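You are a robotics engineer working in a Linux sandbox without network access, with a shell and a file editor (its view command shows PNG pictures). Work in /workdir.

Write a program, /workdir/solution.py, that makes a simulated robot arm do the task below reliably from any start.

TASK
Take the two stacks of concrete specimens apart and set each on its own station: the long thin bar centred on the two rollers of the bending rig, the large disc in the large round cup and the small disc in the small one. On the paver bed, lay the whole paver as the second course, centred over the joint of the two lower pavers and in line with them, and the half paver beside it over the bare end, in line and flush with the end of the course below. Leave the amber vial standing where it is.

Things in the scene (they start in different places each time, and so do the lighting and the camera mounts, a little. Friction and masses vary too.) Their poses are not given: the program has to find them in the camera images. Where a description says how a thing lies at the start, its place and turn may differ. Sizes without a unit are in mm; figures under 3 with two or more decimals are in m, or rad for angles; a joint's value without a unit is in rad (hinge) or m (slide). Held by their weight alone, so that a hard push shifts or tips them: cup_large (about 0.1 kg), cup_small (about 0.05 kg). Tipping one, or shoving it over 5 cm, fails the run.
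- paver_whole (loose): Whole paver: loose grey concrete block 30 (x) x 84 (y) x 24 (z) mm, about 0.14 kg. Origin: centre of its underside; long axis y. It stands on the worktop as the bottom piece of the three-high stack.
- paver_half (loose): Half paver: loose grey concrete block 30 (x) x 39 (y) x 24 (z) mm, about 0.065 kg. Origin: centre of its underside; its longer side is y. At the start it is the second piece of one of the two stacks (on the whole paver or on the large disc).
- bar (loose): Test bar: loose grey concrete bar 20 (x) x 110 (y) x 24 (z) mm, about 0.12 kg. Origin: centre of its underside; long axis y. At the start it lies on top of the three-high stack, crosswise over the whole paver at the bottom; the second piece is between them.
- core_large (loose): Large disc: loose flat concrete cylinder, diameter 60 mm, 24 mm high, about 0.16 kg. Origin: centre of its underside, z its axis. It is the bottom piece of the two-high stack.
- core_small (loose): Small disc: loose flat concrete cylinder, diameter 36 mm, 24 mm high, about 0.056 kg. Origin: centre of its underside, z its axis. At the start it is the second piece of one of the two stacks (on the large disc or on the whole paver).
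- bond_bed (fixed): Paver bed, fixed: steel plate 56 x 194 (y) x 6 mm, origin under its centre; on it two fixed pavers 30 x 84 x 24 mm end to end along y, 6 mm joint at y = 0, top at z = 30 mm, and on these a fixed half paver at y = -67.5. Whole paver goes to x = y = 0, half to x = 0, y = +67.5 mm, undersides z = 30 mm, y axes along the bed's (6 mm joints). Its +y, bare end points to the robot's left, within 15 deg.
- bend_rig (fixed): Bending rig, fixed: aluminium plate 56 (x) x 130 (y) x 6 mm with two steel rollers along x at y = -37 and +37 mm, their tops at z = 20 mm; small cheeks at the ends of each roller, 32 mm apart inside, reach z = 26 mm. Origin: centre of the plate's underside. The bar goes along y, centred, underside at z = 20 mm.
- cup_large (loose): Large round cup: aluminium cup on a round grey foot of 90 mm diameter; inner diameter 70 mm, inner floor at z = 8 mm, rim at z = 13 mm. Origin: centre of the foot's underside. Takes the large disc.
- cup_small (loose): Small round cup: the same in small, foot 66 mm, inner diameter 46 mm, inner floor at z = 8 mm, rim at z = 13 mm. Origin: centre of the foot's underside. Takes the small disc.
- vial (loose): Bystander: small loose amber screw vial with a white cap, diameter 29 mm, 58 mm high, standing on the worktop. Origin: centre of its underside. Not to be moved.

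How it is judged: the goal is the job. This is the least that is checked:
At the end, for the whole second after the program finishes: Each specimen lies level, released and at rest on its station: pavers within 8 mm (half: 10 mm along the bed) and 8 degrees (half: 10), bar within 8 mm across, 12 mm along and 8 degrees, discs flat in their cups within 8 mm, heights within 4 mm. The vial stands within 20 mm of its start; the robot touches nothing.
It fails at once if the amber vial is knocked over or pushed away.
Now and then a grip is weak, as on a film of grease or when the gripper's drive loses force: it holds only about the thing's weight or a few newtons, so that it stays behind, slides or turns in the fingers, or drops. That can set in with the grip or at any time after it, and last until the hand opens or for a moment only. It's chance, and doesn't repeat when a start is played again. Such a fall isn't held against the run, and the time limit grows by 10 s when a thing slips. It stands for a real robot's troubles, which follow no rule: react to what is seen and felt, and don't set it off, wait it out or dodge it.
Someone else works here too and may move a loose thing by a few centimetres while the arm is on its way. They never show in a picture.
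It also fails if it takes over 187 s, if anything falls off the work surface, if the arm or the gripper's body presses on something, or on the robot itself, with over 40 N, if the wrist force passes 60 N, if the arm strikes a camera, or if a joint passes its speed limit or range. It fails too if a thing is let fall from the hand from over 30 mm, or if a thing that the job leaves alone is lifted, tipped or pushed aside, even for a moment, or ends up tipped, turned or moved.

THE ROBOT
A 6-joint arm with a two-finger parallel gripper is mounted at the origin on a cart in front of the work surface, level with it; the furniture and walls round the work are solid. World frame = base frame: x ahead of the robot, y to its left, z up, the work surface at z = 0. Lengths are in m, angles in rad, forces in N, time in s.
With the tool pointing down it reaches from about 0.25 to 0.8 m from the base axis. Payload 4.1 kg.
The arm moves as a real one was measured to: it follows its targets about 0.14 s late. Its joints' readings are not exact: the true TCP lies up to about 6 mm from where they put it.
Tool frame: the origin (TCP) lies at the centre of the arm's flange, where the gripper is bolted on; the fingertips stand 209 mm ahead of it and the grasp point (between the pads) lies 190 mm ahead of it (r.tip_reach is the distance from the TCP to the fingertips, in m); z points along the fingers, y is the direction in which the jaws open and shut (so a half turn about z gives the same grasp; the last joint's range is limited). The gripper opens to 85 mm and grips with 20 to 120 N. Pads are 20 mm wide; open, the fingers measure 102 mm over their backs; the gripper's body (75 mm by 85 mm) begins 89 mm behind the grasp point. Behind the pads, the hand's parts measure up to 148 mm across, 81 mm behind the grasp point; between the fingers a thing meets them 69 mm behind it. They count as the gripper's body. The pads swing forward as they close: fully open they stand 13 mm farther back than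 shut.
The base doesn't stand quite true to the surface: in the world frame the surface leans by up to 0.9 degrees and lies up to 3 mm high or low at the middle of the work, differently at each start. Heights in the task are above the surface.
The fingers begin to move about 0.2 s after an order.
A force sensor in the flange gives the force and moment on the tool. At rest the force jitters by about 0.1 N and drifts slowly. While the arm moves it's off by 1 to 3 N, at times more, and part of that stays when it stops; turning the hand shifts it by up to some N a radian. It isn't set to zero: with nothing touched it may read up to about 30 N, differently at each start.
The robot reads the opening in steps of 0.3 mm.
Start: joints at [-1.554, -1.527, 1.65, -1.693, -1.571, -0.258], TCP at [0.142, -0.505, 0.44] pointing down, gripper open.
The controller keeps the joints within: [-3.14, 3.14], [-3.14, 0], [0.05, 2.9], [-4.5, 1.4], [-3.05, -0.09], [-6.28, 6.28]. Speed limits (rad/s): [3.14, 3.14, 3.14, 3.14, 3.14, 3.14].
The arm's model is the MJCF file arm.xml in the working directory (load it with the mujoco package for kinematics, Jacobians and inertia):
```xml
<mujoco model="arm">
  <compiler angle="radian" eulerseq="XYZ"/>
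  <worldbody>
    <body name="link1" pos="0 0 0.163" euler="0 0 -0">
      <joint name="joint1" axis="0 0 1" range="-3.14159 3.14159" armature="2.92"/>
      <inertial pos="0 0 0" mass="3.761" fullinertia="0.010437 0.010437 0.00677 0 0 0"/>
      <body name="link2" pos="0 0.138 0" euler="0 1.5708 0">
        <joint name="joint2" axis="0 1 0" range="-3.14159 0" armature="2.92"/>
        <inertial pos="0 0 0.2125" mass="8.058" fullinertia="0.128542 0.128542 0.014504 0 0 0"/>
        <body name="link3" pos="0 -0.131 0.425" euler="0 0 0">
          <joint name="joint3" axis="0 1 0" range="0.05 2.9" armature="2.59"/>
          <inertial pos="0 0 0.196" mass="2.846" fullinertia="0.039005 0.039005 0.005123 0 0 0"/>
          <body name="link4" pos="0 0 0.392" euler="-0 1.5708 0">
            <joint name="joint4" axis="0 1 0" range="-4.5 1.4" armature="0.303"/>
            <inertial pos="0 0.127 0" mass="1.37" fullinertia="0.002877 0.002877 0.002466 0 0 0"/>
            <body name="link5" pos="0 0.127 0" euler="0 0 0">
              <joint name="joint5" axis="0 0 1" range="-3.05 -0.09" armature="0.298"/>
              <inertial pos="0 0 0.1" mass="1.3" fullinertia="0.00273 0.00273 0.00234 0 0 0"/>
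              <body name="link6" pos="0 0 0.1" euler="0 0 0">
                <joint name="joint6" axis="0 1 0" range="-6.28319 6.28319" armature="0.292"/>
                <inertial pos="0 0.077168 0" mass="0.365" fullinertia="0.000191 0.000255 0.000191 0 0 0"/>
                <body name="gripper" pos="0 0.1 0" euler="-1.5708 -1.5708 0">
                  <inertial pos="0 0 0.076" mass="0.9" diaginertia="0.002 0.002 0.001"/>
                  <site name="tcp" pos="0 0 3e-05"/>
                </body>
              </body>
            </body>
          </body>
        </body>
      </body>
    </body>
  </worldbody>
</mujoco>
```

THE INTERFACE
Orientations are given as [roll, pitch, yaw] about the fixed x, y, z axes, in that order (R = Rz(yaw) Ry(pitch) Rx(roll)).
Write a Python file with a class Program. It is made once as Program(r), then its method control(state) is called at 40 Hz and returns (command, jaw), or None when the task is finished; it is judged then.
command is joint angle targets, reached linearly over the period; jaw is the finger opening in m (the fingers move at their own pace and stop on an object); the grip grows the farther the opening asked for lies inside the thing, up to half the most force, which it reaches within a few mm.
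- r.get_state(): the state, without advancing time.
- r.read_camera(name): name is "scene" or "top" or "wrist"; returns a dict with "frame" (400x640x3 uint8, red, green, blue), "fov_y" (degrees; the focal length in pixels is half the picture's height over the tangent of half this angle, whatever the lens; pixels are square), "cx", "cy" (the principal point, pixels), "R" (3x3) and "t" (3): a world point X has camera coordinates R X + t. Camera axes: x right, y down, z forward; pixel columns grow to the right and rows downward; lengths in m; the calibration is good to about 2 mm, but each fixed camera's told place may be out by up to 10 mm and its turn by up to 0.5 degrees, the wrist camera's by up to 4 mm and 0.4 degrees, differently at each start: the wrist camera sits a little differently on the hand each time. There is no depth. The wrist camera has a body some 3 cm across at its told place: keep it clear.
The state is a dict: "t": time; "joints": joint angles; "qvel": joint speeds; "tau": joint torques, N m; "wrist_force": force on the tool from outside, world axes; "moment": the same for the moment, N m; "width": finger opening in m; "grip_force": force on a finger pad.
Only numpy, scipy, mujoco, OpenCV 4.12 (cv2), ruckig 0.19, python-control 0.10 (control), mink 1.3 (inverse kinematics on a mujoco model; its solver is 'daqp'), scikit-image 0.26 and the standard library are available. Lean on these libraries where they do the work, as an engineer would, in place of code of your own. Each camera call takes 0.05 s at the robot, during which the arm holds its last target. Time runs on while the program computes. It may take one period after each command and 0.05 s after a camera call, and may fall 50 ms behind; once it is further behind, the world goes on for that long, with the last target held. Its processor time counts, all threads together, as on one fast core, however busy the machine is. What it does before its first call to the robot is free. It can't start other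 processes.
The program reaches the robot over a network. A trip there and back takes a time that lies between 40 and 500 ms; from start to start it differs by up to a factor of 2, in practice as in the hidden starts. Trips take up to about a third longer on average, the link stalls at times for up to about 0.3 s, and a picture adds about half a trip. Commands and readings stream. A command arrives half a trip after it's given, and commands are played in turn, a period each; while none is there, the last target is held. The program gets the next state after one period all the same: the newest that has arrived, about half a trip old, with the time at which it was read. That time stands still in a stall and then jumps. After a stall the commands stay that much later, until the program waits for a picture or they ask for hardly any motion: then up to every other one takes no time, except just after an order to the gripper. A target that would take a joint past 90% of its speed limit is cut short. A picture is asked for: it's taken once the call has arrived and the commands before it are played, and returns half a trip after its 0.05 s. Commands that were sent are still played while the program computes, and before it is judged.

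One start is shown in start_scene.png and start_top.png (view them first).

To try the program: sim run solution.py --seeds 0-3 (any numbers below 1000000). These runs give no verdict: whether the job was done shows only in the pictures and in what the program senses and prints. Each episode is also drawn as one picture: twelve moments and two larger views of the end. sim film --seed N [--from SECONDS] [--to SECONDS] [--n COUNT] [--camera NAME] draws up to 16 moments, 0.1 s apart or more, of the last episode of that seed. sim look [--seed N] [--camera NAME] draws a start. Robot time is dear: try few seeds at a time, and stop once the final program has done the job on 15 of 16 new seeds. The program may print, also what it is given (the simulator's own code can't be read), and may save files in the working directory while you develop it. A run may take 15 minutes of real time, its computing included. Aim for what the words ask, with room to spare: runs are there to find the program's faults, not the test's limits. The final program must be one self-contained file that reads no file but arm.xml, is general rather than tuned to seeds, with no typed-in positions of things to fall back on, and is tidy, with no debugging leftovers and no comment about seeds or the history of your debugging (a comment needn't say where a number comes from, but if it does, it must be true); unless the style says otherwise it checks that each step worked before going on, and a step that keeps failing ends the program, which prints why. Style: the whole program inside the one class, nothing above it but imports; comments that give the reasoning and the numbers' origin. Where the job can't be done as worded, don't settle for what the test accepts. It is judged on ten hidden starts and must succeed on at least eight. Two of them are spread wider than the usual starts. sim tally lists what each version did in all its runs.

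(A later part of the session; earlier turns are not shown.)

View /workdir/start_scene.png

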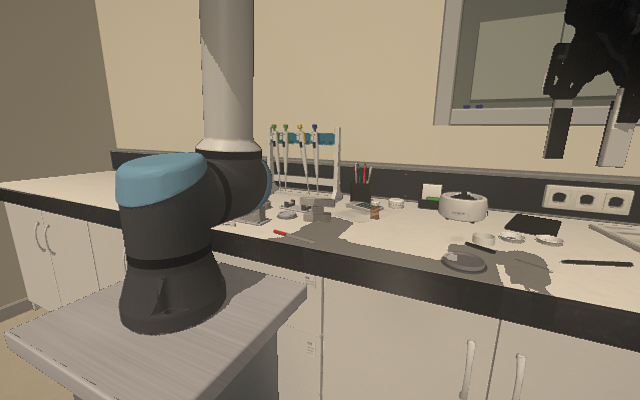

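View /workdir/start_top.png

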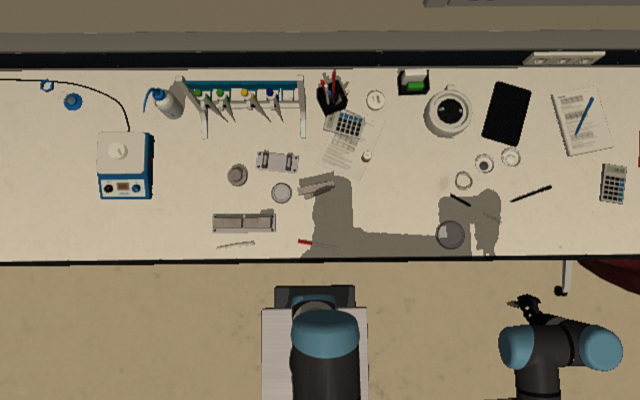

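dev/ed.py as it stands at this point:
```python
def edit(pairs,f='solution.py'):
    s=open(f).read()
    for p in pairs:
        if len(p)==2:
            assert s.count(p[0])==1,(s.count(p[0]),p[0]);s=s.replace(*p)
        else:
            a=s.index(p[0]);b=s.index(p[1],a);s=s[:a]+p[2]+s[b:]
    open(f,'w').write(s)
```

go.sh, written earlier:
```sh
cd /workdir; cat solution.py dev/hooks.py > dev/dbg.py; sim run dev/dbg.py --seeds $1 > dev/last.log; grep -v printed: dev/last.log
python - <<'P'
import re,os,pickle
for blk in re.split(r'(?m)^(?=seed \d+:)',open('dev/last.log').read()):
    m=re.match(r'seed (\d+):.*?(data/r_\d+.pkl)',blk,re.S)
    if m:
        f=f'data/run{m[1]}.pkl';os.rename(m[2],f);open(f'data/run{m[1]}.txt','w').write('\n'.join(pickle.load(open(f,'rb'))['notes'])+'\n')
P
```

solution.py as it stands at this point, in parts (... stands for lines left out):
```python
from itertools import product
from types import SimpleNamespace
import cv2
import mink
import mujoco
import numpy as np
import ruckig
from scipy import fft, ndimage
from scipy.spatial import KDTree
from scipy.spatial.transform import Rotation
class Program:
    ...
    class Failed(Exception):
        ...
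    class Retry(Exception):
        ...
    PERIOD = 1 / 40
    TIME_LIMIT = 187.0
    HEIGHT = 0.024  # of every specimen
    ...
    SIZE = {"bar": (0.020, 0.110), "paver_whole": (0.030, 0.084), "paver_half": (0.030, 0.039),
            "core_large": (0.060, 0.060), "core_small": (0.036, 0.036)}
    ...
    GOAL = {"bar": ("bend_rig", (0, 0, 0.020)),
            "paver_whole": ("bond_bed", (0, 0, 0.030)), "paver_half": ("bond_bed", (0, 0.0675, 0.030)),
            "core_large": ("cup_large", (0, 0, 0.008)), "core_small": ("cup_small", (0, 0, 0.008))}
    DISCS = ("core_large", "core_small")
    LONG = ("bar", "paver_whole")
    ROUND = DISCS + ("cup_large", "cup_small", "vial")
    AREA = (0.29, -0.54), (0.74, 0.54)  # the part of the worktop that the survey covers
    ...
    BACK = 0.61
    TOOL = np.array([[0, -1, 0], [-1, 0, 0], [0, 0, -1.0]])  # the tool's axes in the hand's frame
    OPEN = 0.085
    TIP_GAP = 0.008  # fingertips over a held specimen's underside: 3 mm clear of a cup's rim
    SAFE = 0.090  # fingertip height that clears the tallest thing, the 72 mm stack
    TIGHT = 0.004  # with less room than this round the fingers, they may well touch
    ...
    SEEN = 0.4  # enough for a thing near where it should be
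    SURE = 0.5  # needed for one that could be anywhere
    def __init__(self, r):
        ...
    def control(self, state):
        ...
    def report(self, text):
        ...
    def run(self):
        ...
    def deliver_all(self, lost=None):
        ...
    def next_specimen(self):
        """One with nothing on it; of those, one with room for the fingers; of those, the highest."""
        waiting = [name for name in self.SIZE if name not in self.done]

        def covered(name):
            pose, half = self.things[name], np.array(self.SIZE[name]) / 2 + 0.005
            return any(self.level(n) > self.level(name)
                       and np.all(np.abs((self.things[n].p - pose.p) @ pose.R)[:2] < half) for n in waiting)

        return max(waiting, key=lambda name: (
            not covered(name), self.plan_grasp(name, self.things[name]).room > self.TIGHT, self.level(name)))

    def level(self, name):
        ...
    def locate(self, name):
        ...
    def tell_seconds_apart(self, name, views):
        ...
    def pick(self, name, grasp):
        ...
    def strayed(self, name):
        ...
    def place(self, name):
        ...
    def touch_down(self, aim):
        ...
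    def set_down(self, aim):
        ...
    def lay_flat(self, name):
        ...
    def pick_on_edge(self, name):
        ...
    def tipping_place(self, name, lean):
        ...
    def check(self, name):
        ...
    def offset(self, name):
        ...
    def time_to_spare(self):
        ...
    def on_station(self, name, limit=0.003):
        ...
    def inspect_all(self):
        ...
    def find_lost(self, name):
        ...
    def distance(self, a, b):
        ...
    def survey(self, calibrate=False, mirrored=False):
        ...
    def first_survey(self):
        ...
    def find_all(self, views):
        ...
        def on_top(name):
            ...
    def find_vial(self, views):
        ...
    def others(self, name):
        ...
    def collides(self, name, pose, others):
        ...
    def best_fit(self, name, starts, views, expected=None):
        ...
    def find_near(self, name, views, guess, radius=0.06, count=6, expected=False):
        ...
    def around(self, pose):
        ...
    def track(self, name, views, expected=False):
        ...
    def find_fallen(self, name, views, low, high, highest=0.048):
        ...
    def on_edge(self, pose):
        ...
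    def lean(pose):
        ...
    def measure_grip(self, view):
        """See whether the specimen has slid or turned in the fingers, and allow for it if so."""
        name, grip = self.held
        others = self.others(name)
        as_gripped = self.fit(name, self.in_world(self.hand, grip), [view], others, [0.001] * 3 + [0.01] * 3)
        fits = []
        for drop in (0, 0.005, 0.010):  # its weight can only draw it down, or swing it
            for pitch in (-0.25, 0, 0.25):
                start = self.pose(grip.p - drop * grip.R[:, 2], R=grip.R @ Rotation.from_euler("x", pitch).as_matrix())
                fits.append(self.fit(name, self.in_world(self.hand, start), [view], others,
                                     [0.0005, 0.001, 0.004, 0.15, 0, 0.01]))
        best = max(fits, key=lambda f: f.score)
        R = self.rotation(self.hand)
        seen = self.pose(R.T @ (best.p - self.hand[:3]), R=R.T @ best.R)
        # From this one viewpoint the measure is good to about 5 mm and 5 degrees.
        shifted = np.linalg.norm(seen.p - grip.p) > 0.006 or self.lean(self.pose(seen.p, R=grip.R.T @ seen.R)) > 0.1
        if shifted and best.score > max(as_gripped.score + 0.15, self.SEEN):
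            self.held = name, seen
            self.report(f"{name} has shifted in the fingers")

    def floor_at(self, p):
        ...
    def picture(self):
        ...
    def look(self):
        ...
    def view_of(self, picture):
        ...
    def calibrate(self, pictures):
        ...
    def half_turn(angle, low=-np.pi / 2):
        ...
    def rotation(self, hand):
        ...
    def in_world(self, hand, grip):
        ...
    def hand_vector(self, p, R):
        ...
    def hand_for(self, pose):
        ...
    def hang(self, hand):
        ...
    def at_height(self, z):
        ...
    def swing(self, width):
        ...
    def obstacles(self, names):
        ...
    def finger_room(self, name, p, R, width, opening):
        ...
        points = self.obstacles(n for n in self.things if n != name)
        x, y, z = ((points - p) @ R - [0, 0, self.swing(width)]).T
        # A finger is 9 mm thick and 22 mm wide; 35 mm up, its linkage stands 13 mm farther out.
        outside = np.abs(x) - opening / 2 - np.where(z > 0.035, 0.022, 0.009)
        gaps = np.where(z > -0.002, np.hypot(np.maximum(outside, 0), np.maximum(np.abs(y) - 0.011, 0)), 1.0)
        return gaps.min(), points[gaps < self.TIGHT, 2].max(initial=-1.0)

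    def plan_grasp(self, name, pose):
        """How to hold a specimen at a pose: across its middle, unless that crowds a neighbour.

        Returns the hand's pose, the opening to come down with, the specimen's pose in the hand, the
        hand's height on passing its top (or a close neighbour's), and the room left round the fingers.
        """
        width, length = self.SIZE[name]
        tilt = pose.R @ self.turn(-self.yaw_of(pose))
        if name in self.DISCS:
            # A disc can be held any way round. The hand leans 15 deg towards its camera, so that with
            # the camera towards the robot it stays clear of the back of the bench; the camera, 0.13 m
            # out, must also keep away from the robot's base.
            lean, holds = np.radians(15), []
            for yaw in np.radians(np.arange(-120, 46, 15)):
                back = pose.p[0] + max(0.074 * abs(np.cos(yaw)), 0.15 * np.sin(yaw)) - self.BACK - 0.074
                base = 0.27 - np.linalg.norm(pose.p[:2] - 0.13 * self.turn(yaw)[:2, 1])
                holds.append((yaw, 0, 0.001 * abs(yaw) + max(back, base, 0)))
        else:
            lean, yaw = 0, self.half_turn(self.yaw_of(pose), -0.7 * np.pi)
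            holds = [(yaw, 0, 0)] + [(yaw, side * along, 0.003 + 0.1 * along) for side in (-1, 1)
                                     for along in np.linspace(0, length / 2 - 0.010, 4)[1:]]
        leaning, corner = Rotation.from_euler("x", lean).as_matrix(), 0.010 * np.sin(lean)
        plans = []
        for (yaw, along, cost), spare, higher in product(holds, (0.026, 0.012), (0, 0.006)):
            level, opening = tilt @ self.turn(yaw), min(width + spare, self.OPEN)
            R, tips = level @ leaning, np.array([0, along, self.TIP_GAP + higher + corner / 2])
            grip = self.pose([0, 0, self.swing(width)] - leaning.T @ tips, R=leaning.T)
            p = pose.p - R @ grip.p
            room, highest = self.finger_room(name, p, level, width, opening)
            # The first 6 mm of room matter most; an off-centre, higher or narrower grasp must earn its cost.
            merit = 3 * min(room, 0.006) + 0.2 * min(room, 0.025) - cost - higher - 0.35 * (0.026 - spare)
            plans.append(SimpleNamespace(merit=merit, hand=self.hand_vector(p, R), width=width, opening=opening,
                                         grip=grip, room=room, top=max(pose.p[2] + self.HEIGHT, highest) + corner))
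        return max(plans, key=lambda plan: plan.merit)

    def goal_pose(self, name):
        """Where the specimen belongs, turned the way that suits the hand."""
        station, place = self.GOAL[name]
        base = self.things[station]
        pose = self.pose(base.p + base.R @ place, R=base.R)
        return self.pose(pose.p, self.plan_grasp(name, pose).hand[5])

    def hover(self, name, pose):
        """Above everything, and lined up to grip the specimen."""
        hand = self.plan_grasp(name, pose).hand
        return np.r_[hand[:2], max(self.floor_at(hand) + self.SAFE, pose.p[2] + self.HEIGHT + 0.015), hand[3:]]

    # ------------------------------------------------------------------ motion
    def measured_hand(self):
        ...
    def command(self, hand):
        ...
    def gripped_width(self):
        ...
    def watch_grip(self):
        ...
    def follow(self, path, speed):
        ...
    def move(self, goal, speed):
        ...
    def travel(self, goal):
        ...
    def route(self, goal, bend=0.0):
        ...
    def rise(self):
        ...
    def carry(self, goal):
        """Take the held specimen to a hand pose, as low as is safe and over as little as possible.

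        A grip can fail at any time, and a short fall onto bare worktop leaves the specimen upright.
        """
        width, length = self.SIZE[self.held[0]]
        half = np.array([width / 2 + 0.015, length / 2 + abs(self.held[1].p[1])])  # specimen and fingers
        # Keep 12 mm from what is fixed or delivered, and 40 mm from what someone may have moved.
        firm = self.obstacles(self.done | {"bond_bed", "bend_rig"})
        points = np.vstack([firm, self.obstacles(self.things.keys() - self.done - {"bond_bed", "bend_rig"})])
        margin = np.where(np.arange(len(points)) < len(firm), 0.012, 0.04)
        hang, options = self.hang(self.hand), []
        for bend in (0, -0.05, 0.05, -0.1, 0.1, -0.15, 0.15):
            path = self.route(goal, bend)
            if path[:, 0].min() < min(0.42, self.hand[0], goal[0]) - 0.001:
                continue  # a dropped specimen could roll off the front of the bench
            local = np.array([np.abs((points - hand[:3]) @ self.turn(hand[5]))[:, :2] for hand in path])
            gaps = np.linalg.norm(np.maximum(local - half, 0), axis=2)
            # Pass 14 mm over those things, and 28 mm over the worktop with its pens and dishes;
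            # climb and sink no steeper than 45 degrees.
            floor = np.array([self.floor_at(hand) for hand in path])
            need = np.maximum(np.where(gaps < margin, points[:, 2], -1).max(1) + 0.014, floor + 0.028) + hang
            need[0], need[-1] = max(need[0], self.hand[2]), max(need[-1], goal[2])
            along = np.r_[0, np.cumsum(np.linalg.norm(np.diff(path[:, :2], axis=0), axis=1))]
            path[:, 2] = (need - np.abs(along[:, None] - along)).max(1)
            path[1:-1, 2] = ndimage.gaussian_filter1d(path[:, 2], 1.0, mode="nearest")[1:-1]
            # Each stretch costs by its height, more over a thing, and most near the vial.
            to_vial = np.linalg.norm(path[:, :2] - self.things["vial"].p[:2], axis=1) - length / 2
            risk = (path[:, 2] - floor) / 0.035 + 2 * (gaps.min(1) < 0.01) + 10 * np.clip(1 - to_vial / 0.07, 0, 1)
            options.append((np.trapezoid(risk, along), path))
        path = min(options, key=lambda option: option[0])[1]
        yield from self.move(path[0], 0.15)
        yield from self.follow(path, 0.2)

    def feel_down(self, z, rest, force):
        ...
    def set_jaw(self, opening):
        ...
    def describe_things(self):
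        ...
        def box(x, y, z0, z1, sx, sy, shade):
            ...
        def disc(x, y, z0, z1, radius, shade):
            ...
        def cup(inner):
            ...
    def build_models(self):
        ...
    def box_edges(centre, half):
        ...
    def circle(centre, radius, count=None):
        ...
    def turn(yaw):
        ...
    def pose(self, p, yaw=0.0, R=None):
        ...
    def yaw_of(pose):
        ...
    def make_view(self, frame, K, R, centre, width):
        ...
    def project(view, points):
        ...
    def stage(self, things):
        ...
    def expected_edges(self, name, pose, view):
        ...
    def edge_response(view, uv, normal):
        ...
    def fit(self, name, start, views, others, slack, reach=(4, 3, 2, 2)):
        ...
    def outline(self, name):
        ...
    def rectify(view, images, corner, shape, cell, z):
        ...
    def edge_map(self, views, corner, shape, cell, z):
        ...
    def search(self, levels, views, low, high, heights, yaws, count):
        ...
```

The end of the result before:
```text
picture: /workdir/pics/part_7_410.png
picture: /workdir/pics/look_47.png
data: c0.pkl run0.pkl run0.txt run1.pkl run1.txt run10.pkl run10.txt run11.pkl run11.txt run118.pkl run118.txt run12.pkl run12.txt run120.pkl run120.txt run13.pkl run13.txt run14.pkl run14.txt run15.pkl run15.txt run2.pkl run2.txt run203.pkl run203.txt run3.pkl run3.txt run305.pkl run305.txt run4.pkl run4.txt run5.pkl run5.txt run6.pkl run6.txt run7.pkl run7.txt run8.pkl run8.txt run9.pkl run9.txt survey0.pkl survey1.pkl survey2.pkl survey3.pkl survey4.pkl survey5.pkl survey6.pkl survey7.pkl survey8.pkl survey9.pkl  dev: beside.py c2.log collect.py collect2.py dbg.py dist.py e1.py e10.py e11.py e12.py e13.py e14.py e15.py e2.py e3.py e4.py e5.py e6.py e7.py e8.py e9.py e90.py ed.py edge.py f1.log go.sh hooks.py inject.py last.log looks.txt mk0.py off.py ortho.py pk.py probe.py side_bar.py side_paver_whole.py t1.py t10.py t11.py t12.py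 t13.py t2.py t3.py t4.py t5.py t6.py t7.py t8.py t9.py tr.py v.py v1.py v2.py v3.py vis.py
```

```bash
cd /workdir; cat > dev/stop.py <<'E'

Base2=Program
class Program(Base2):
    """Test only: survey, then photograph the back of the bench."""
    def deliver_all(s,lost=None):
        for h in ([.55,.30,.10,0,0,-np.pi/2*0],[.58,.30,.20,0,0,0],[.58,.12,.10,0,0,0],[.58,-.05,.12,0,0,0],[.55,.15,.12,.5,0,-np.pi/2],[.55,-.1,.12,.5,0,-np.pi/2],[.55,-.3,.12,.5,0,-np.pi/2]):
            yield from s.travel(h);yield from s.look()
        raise s.Failed('test')
E
bash dev/go.sh 410 dev/stop.py; cat data/run410.txt | head -1; grep -h survey data/run*.txt | python -c "
import sys,re,numpy as np,collections
d=collections.defaultdict(list)
for l in sys.stdin:
    for m in re.finditer(r'(\w+) \[\s*([-\d.]+)\s+([-\d.]+)\s+([-\d.]+)\s*\] \d',l): d[m[1]].append((int(float(m[2])),int(float(m[3]))))
for k,v in d.items(): print(k,sorted(v)[::-1][:8], min(v))
"; python -c "
import pickle,cv2,numpy as np
P=pickle.load(open('data/run410.pkl','rb'))['pics']
f=[p.frame[...,::-1] for p in P[5:12]]+[P[3].frame[...,::-1]]
cv2.imwrite('m.png',np.vstack([np.hstack(f[i:i+2]) for i in range(0,8,2)]))"
```

View /workdir/m.png

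```text
seed 410: ran (28.69 s, 3.18 s of it while the program computed)
  peaks (forces smoothed over 0.04 s; joint_speed as a share of its limit): {'wrist_N': 1.62, 'joint_speed': 0.5}
      27.1 s  giving up: test
    data/r_75071535.pkl
seed 410 drawn, picture: /workdir/pics/film_79_410.png
1 run
survey 2.9s floor [0.005  0.0038 0.0027] mount [-0.8 -3.7  0.1] bond_bed [605.   7.   6.] 0.83 cup_large [472. 174.   5.] 0.89 cup_small [ 571. -326.    4.] 0.91 bend_rig [495. -63.   5.] 0.76 core_large [664. 173.   7.] 0.88 bar [513. 303.  53.] 0.80 paver_whole [514. 304.   6.] 0.72 paver_half [664. 173.  31.] 0.84 core_small [514. 304.  30.] 0.00 vial [ 425. -356.    4.] 0.56
bond_bed [(608, 126), (605, 7), (604, 131), (603, -18), (593, -6), (591, -31), (588, 80), (587, 79)] (341, -260)
cup_large [(651, -271), (594, -185), (575, -261), (571, 281), (569, -103), (566, 274), (544, -356), (523, 146)] (385, -261)
cup_small [(675, 135), (670, 224), (658, -219), (641, -220), (634, 247), (623, -234), (571, -326), (564, -268)] (376, -372)
bend_rig [(627, 136), (610, 2), (609, -87), (608, 83), (606, 37), (597, 104), (540, -101), (526, -232)] (342, 385)
core_large [(664, 173), (636, 253), (625, 273), (619, -115), (617, -294), (580, 312), (573, 227), (570, -164)] (412, 198)
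bar [(645, 223), (617, 82), (610, 70), (583, -30), (555, 110), (537, -67), (533, 263), (533, -54)] (416, -120)
paver_whole [(644, 223), (617, 82), (611, 69), (583, -30), (555, 110), (536, -67), (533, 264), (531, -56)] (418, -120)
paver_half [(664, 173), (620, -117), (618, -293), (611, 69), (583, -30), (578, 312), (570, -163), (539, -341)] (412, 200)
core_small [(644, 223), (636, 252), (626, 274), (617, 82), (572, 228), (558, 119), (555, 110), (553, -283)] (418, -120)
vial [(666, 263), (650, -208), (610, 262), (608, -261), (602, 240), (599, -188), (589, -220), (582, 248)] (399, -306)
```

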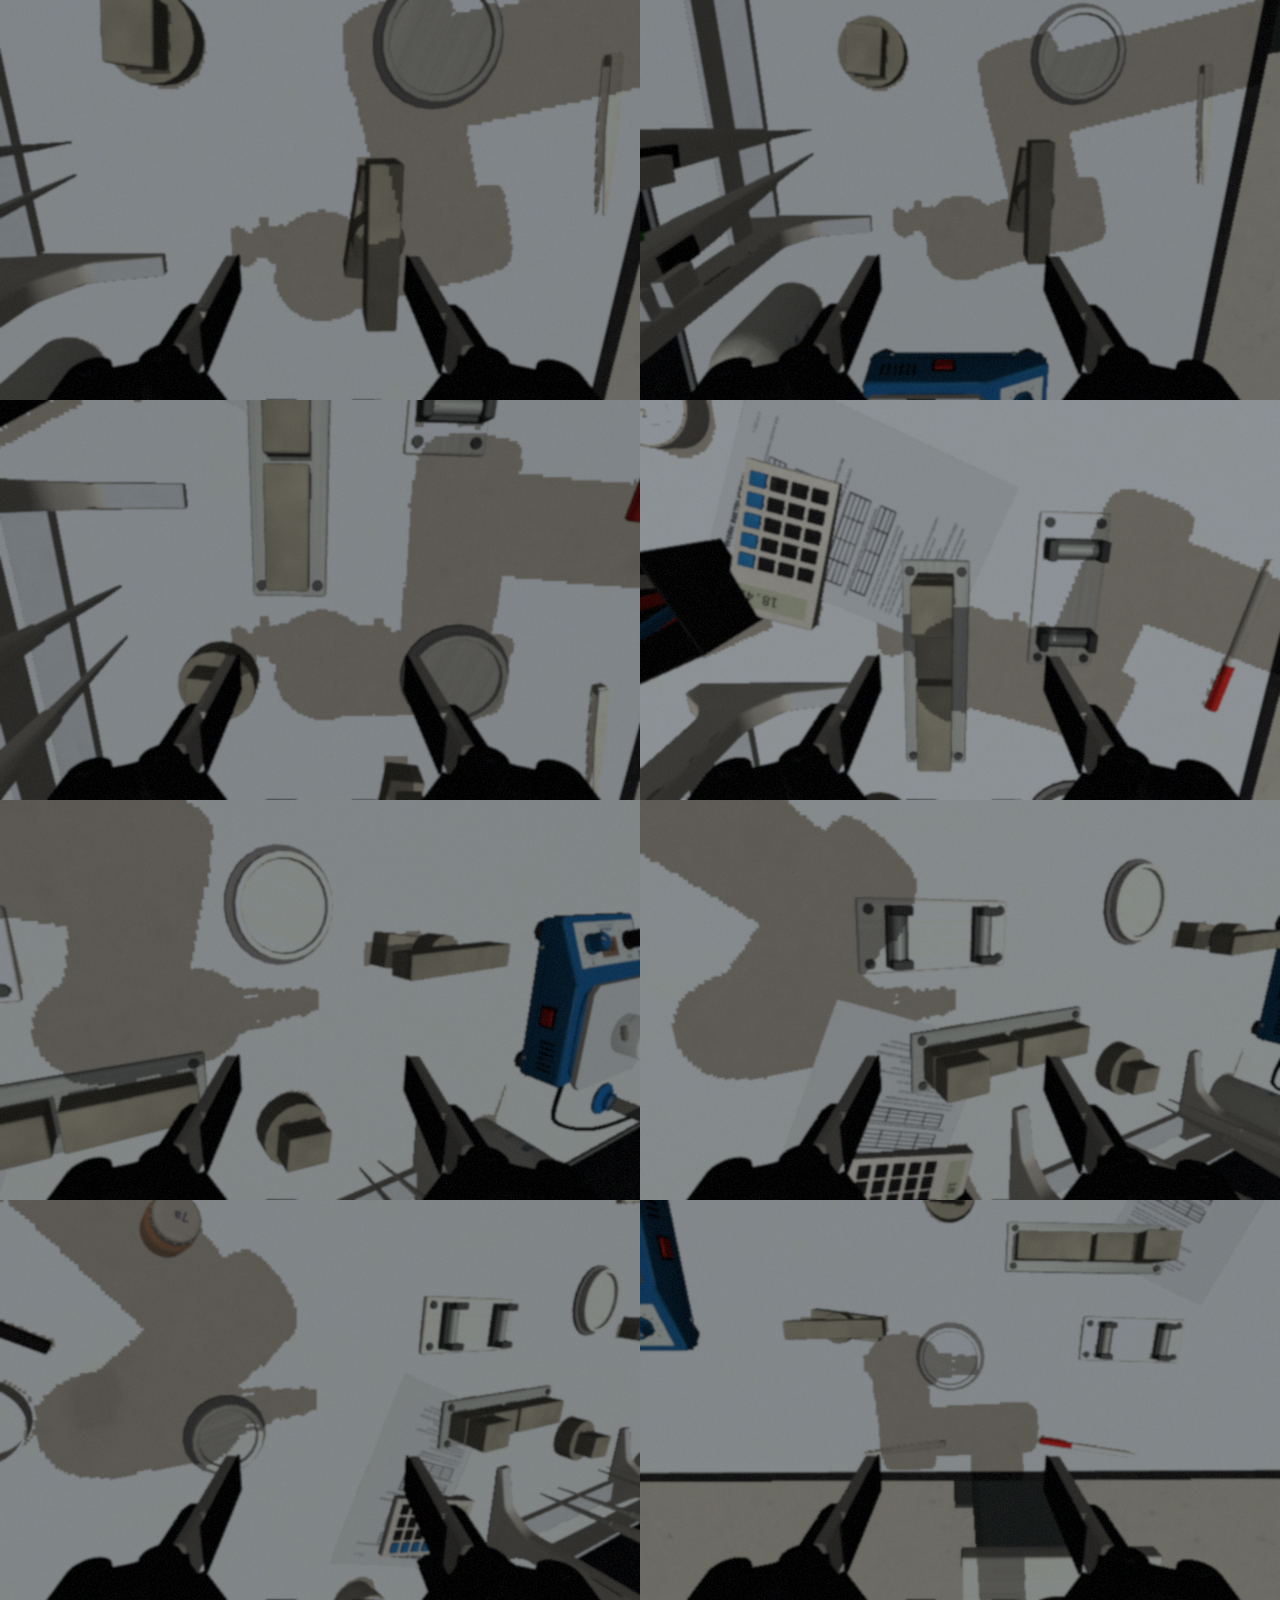

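```bash
cd /workdir; cat > dev/t20.py <<'E'
import pickle,numpy as np
P=pickle.load(open('data/run410.pkl','rb'))['pics']
def ray(p,uv): d=np.linalg.inv(p.K@p.R)@np.r_[uv,1];return p.centre,d/np.linalg.norm(d)
def tri(*o):
    A=0;b=0
    for i,uv in o:
        c,d=ray(P[i],uv);M=np.eye(3)-np.outer(d,d);A=A+M;b=b+M@c
    return np.linalg.solve(A,b)
print(tri((5,(72,142)),(6,(171,130))),tri((5,(76,176)),(6,(173,153))))
for i,uv in((7,(122,187)),(7,(128,236))):
    c,d=ray(P[i],uv);print([ (c+d*(z-c[2])/d[2]).round(3) for z in(.05,.07,.09)])
import cv2
cv2.imwrite('m.png',np.vstack([np.hstack([P[i].frame[...,::-1] for i in r]) for r in ((2,3),(4,6))])*2)
for p in P: print(p.centre.round(3))
E
python dev/t20.py; sim film --seed 410 --from 0 --to 0.2 --n 1 --camera scene
```

View /workdir/start_scene.png

```text
[0.72256011 0.24536376 0.03119966] [0.72083636 0.26723745 0.03642847]
[array([0.713, 0.092, 0.05 ]), array([0.702, 0.088, 0.07 ]), array([0.691, 0.083, 0.09 ])]
[array([0.714, 0.127, 0.05 ]), array([0.703, 0.119, 0.07 ]), array([0.692, 0.112, 0.09 ])]
[ 0.625 -0.318  0.499]
[ 0.545 -0.158  0.5  ]
[0.625 0.002 0.499]
[0.545 0.162 0.5  ]
[0.625 0.322 0.499]
[0.552 0.215 0.29 ]
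[0.582 0.215 0.389]
[0.582 0.035 0.29 ]
[ 0.582 -0.135  0.309]
[0.465 0.057 0.285]
[ 0.465 -0.193  0.285]
[ 0.465 -0.393  0.285]
picture: /workdir/pics/part_8_410.png
```

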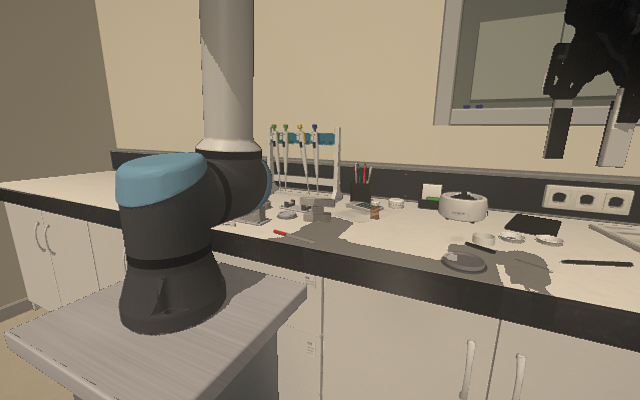

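```bash
cd /workdir; cat > dev/e91.py <<'E'
import sys;sys.path.insert(0,'dev')
from ed import edit
s=open('solution.py').read()
a=s.index('    def plan_grasp(self');b=s.index('    def hover(self')
s=s[:a]+'''    def crowding(self, p, yaw):
        """How far the hand at p, turned this way, would reach into the back of the bench, or its
        camera (0.13 m out from the fingers) into the space round the robot's base."""
        back = p[0] + max(0.074 * abs(np.cos(yaw)), 0.15 * np.sin(yaw)) - self.BACK - 0.074
        base = 0.27 - np.linalg.norm(p[:2] - 0.13 * self.turn(yaw)[:2, 1])
        return max(back, base, 0)

    def holds(self, name, pose):
        """The ways to hold a specimen: the hand's yaw and lean, the specimen's turn in the jaws, the
        grasp's distance from its middle, and a cost.

        Where the hand can have its camera towards the robot, it leans 15 deg that way, which keeps
        it clear of the back of the bench.
        """
        lean = np.radians(15)
        if name in self.DISCS:
            return [(yaw, lean, 0, 0, 0.001 * abs(yaw) + self.crowding(pose.p, yaw))
                    for yaw in np.radians(np.arange(-120, 46, 15))]
        yaw = self.half_turn(self.yaw_of(pose), -0.7 * np.pi)
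        holds = [(yaw, 0, 0, 0, 0)] + [(yaw, 0, 0, side * along, 0.003 + 0.1 * along) for side in (-1, 1)
                                       for along in np.linspace(0, self.SIZE[name][1] / 2 - 0.010, 4)[1:]]
        # The half paver also fits the jaws lengthwise, and can be laid that way while its joint is open.
        if name == "paver_half" and "paver_whole" not in self.done:
            across = self.half_turn(yaw - np.pi / 2, -0.7 * np.pi)
            cost = 0.015 + self.crowding(pose.p, across) - self.crowding(pose.p, yaw)
            holds.append((across, lean, np.pi / 2, 0, cost))
        return holds

    def plan_grasp(self, name, pose):
        """How to hold a specimen at a pose: across its middle, unless that crowds something.

        Returns the hand's pose, the opening to come down with, the specimen's pose in the hand, the
        hand's height on passing its top (or a close neighbour's), and the room left round the fingers.
        """
        tilt, plans = pose.R @ self.turn(-self.yaw_of(pose)), []
        for hold, spare, higher in product(self.holds(name, pose), (0.026, 0.012), (0, 0.006)):
            yaw, lean, turned, along, cost = hold
            width = self.SIZE[name][1 if turned else 0]
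            leaning, corner = Rotation.from_euler("x", lean).as_matrix(), 0.010 * np.sin(lean)
            level, opening = tilt @ self.turn(yaw), min(width + spare, self.OPEN)
            R, tips = level @ leaning, np.array([0, along, self.TIP_GAP + higher + corner / 2])
            grip = self.pose([0, 0, self.swing(width)] - leaning.T @ tips, R=leaning.T @ self.turn(turned))
            p = pose.p - R @ grip.p
            room, highest = self.finger_room(name, p, level, width, opening)
            # The first 6 mm of room matter most; an off-centre, higher or narrower grasp must earn its cost.
            merit = 3 * min(room, 0.006) + 0.2 * min(room, 0.025) - cost - higher - 0.35 * (0.026 - spare)
            plans.append(SimpleNamespace(merit=merit, hand=self.hand_vector(p, R), width=width, opening=opening,
                                         grip=grip, room=room, top=max(pose.p[2] + self.HEIGHT, highest) + corner))
        return max(plans, key=lambda plan: plan.merit)

    def goal_pose(self, name):
        """Where the held specimen belongs, turned the way that suits the hand."""
        station, place = self.GOAL[name]
        base = self.things[station]
        pose = self.pose(base.p + base.R @ place, R=base.R)
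        if name in self.DISCS:
            return self.pose(pose.p, self.plan_grasp(name, pose).hand[5])
        yaw = self.half_turn(self.yaw_of(base), -0.7 * np.pi)
        lengthwise = abs(self.held[1].R[0, 1]) > 0.5
        if lengthwise and self.crowding(pose.p, yaw + np.pi / 2) < self.crowding(pose.p, yaw - np.pi / 2):
            yaw += np.pi
        return self.pose(pose.p, yaw)

'''+s[b:]
open('solution.py','w').write(s)
edit([("""        fits = []
        for drop in (0, 0.005, 0.010):  # its weight can only draw it down, or swing it
            for pitch in (-0.25, 0, 0.25):
                start = self.pose(grip.p - drop * grip.R[:, 2], R=grip.R @ Rotation.from_euler("x", pitch).as_matrix())
                fits.append(self.fit(name, self.in_world(self.hand, start), [view], others,
                                     [0.0005, 0.001, 0.004, 0.15, 0, 0.01]))
""","""        fits, across = [], np.abs(grip.R[0]).round()  # its own axis that runs from pad to pad
        slack = np.r_[[0.001, 0.001, 0.004] - 0.0005 * across, [0, 0, 0.01] + 0.15 * across]
        for drop in (0, 0.005, 0.010):  # its weight can only draw it down, or swing it
            for pitch in (-0.25, 0, 0.25):
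                start = self.pose(grip.p - drop * grip.R[:, 2], R=Rotation.from_euler("x", pitch).as_matrix() @ grip.R)
                fits.append(self.fit(name, self.in_world(self.hand, start), [view], others, slack))
"""),
("""        width, length = self.SIZE[self.held[0]]
        half =""","""        width, length = np.maximum(self.SIZE[self.held[0]], self.held_width)
        half ="""),
('''of those, the highest."""''','''of those, the highest.

        Other things being equal the half paver goes first, while there are two ways to hold it.
        """'''),
("""            not covered(name), self.plan_grasp(name, self.things[name]).room > self.TIGHT, self.level(name)))""",
"""            not covered(name), self.plan_grasp(name, self.things[name]).room > self.TIGHT, self.level(name),
            name == "paver_half"))"""),
])
E
python dev/e91.py; awk 'length>120' solution.py; bash dev/go.sh 410; cat data/run410.txt
```

```text
seed 410: ran (127.87 s, 7.13 s of it while the program computed)
  peaks (forces smoothed over 0.04 s; joint_speed as a share of its limit): {'wrist_N': 14.41, 'joint_speed': 0.61}
      32.3 s  bar lies 0.4 mm and 0.2 deg from its place
      50.3 s  paver_half lies 1.1 mm and 0.3 deg from its place
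      72.3 s  core_small lies 0.9 mm and 0.0 deg from its place
      93.1 s  paver_whole lies 0.6 mm and 0.1 deg from its place
     124.2 s  finished: all five specimens seen on their stations
    data/r_75071535.pkl
seed 410 drawn, picture: /workdir/pics/film_80_410.png
1 run
survey 3.1s floor [0.005  0.0038 0.0027] mount [-0.8 -3.7  0.1] bond_bed [605.   7.   6.] 0.83 cup_large [472. 174.   5.] 0.89 cup_small [ 571. -326.    4.] 0.91 bend_rig [495. -63.   5.] 0.76 core_large [664. 173.   7.] 0.88 bar [513. 303.  53.] 0.80 paver_whole [514. 304.   6.] 0.72 paver_half [664. 173.  31.] 0.84 core_small [514. 304.  30.] 0.00 vial [ 425. -356.    4.] 0.56
  15.6   track bar [5] sc 0.73 d [ 1.   0.1 -2.5] yaw 0.9
  17.2   track bar [5, 6] sc 0.87 d [-1.8  0.4  5. ] yaw 1.0
  20.9   feel False from 5.0 end 0.0 above limit
  26.8   track bend_rig [7] sc 0.72 d [-1.6  1.6 -2.1] yaw -1.8
  29.9   feel True from 12.0 end 8.8 above limit
  32.3   track bend_rig [8] sc 0.76 d [-0.4 -0.1 -0.9] yaw -1.7
  32.3   track bar [8] sc 0.78 d [-0.6  0.3 -0.4] yaw -1.9
  32.3 s  bar lies 0.4 mm and 0.2 deg from its place
  35.0   track paver_half [9] sc 0.83 d [-2.6  2.4  0.3] yaw -7.4
  36.4   track paver_half [9, 10] sc 0.86 d [ 0.8 -0.  -1. ] yaw -7.2
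  40.4   feel False from 5.0 end 0.0 above limit
  45.0   track bond_bed [11] sc 0.86 d [-0.9  2.1 -2.3] yaw -1.4
  47.9   feel True from 12.0 end 9.3 above limit
  50.3   track bond_bed [12] sc 0.82 d [ 0.3 -0.6 -1.4] yaw -1.4
  50.3   track paver_half [12] sc 0.81 d [ 1.   0.3 -1.1] yaw -1.7
  50.3 s  paver_half lies 1.1 mm and 0.3 deg from its place
  53.0   track core_small [13] sc 0.68 d [-1.2  1.8 -1.7] yaw -6.6
  54.6   track core_small [13, 14] sc 0.82 d [ 0.1  0.4 -0.7] yaw -6.6
  58.3   feel False from 5.0 end 0.0 above limit
  65.5   track cup_small [15] sc 0.83 d [-2.   0.5 -2.2] yaw -0.0
  69.8   feel True from 12.0 end 7.5 above limit
  72.3   track cup_small [16] sc 0.80 d [-0.4  0.5 -1.3] yaw -0.0
  72.3   track core_small [16] sc 0.83 d [-0.6  1.3 -2.7] yaw 0.0
  72.3 s  core_small lies 0.9 mm and 0.0 deg from its place
  75.3   track paver_whole [17] sc 0.83 d [ 2.7 -1.1 -2.7] yaw -7.3
  76.9   track paver_whole [17, 18] sc 0.86 d [-0.9 -0.8  2.7] yaw -7.3
  80.9   feel False from 5.0 end 0.0 above limit
  86.9   track bond_bed [19] sc 0.80 d [-1.3 -1.   3.5] yaw -1.0
  90.7   feel True from 12.0 end 7.6 above limit
  93.1   track bond_bed [20] sc 0.81 d [-0.1 -0.2  1.7] yaw -1.0
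  93.1   track paver_whole [20] sc 0.75 d [-0.4  0.3 -0.5] yaw -0.9
  93.1 s  paver_whole lies 0.6 mm and 0.1 deg from its place
  95.4   track core_large [21] sc 0.88 d [ 1.8 -0.3 -3.5] yaw -0.0
  96.9   track core_large [21, 22] sc 0.91 d [ 0.1  0.  -0.3] yaw -0.0
 100.8   feel False from 5.0 end 0.0 above limit
 107.3   track cup_large [23] sc 0.82 d [-1.   0.9  0.9] yaw 0.0
 111.7   feel True from 12.0 end 6.8 above limit
 114.2   track cup_large [24] sc 0.80 d [-0.2 -0.2 -0.5] yaw 0.0
 114.2   track core_large [24] sc 0.81 d [-0.7 -0.4 -2.8] yaw 0.0
 114.2 s  core_large lies 0.6 mm and 0.0 deg from its place
 124.2   track bend_rig [25, 26, 27, 28, 29] sc 0.72 d [ 2.  -1.6  2.5] yaw -1.6
 124.2   track bar [25, 26, 27, 28, 29] sc 0.78 d [ 1.6 -1.1  0.3] yaw -1.7
 124.2   track bond_bed [25, 26, 27, 28, 29] sc 0.82 d [ 2.  -0.3 -1.3] yaw -1.0
 124.2   track paver_whole [25, 26, 27, 28, 29] sc 0.84 d [ 1.2 -1.1  0.9] yaw -2.0
 124.2   track bond_bed [25, 26, 27, 28, 29] sc 0.82 d [ 0.  -0.  -0.1] yaw -1.0
 124.2   track paver_half [25, 26, 27, 28, 29] sc 0.82 d [ 1.1 -2.4  2.1] yaw -0.7
 124.2   track cup_large [25, 26, 27, 28, 29] sc 0.89 d [ 1.6 -0.8 -0.6] yaw 0.0
 124.2   track core_large [25, 26, 27, 28, 29] sc 0.85 d [ 1.2 -2.4  2.4] yaw 0.0
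 124.2   track cup_small [25, 26, 27, 28, 29] sc 0.90 d [ 2.5 -0.9  4.2] yaw -0.0
 124.2   track core_small [25, 26, 27, 28, 29] sc 0.81 d [ 2.5 -2.1  5.7] yaw 0.0
 124.2 s  finished: all five specimens seen on their stations
```

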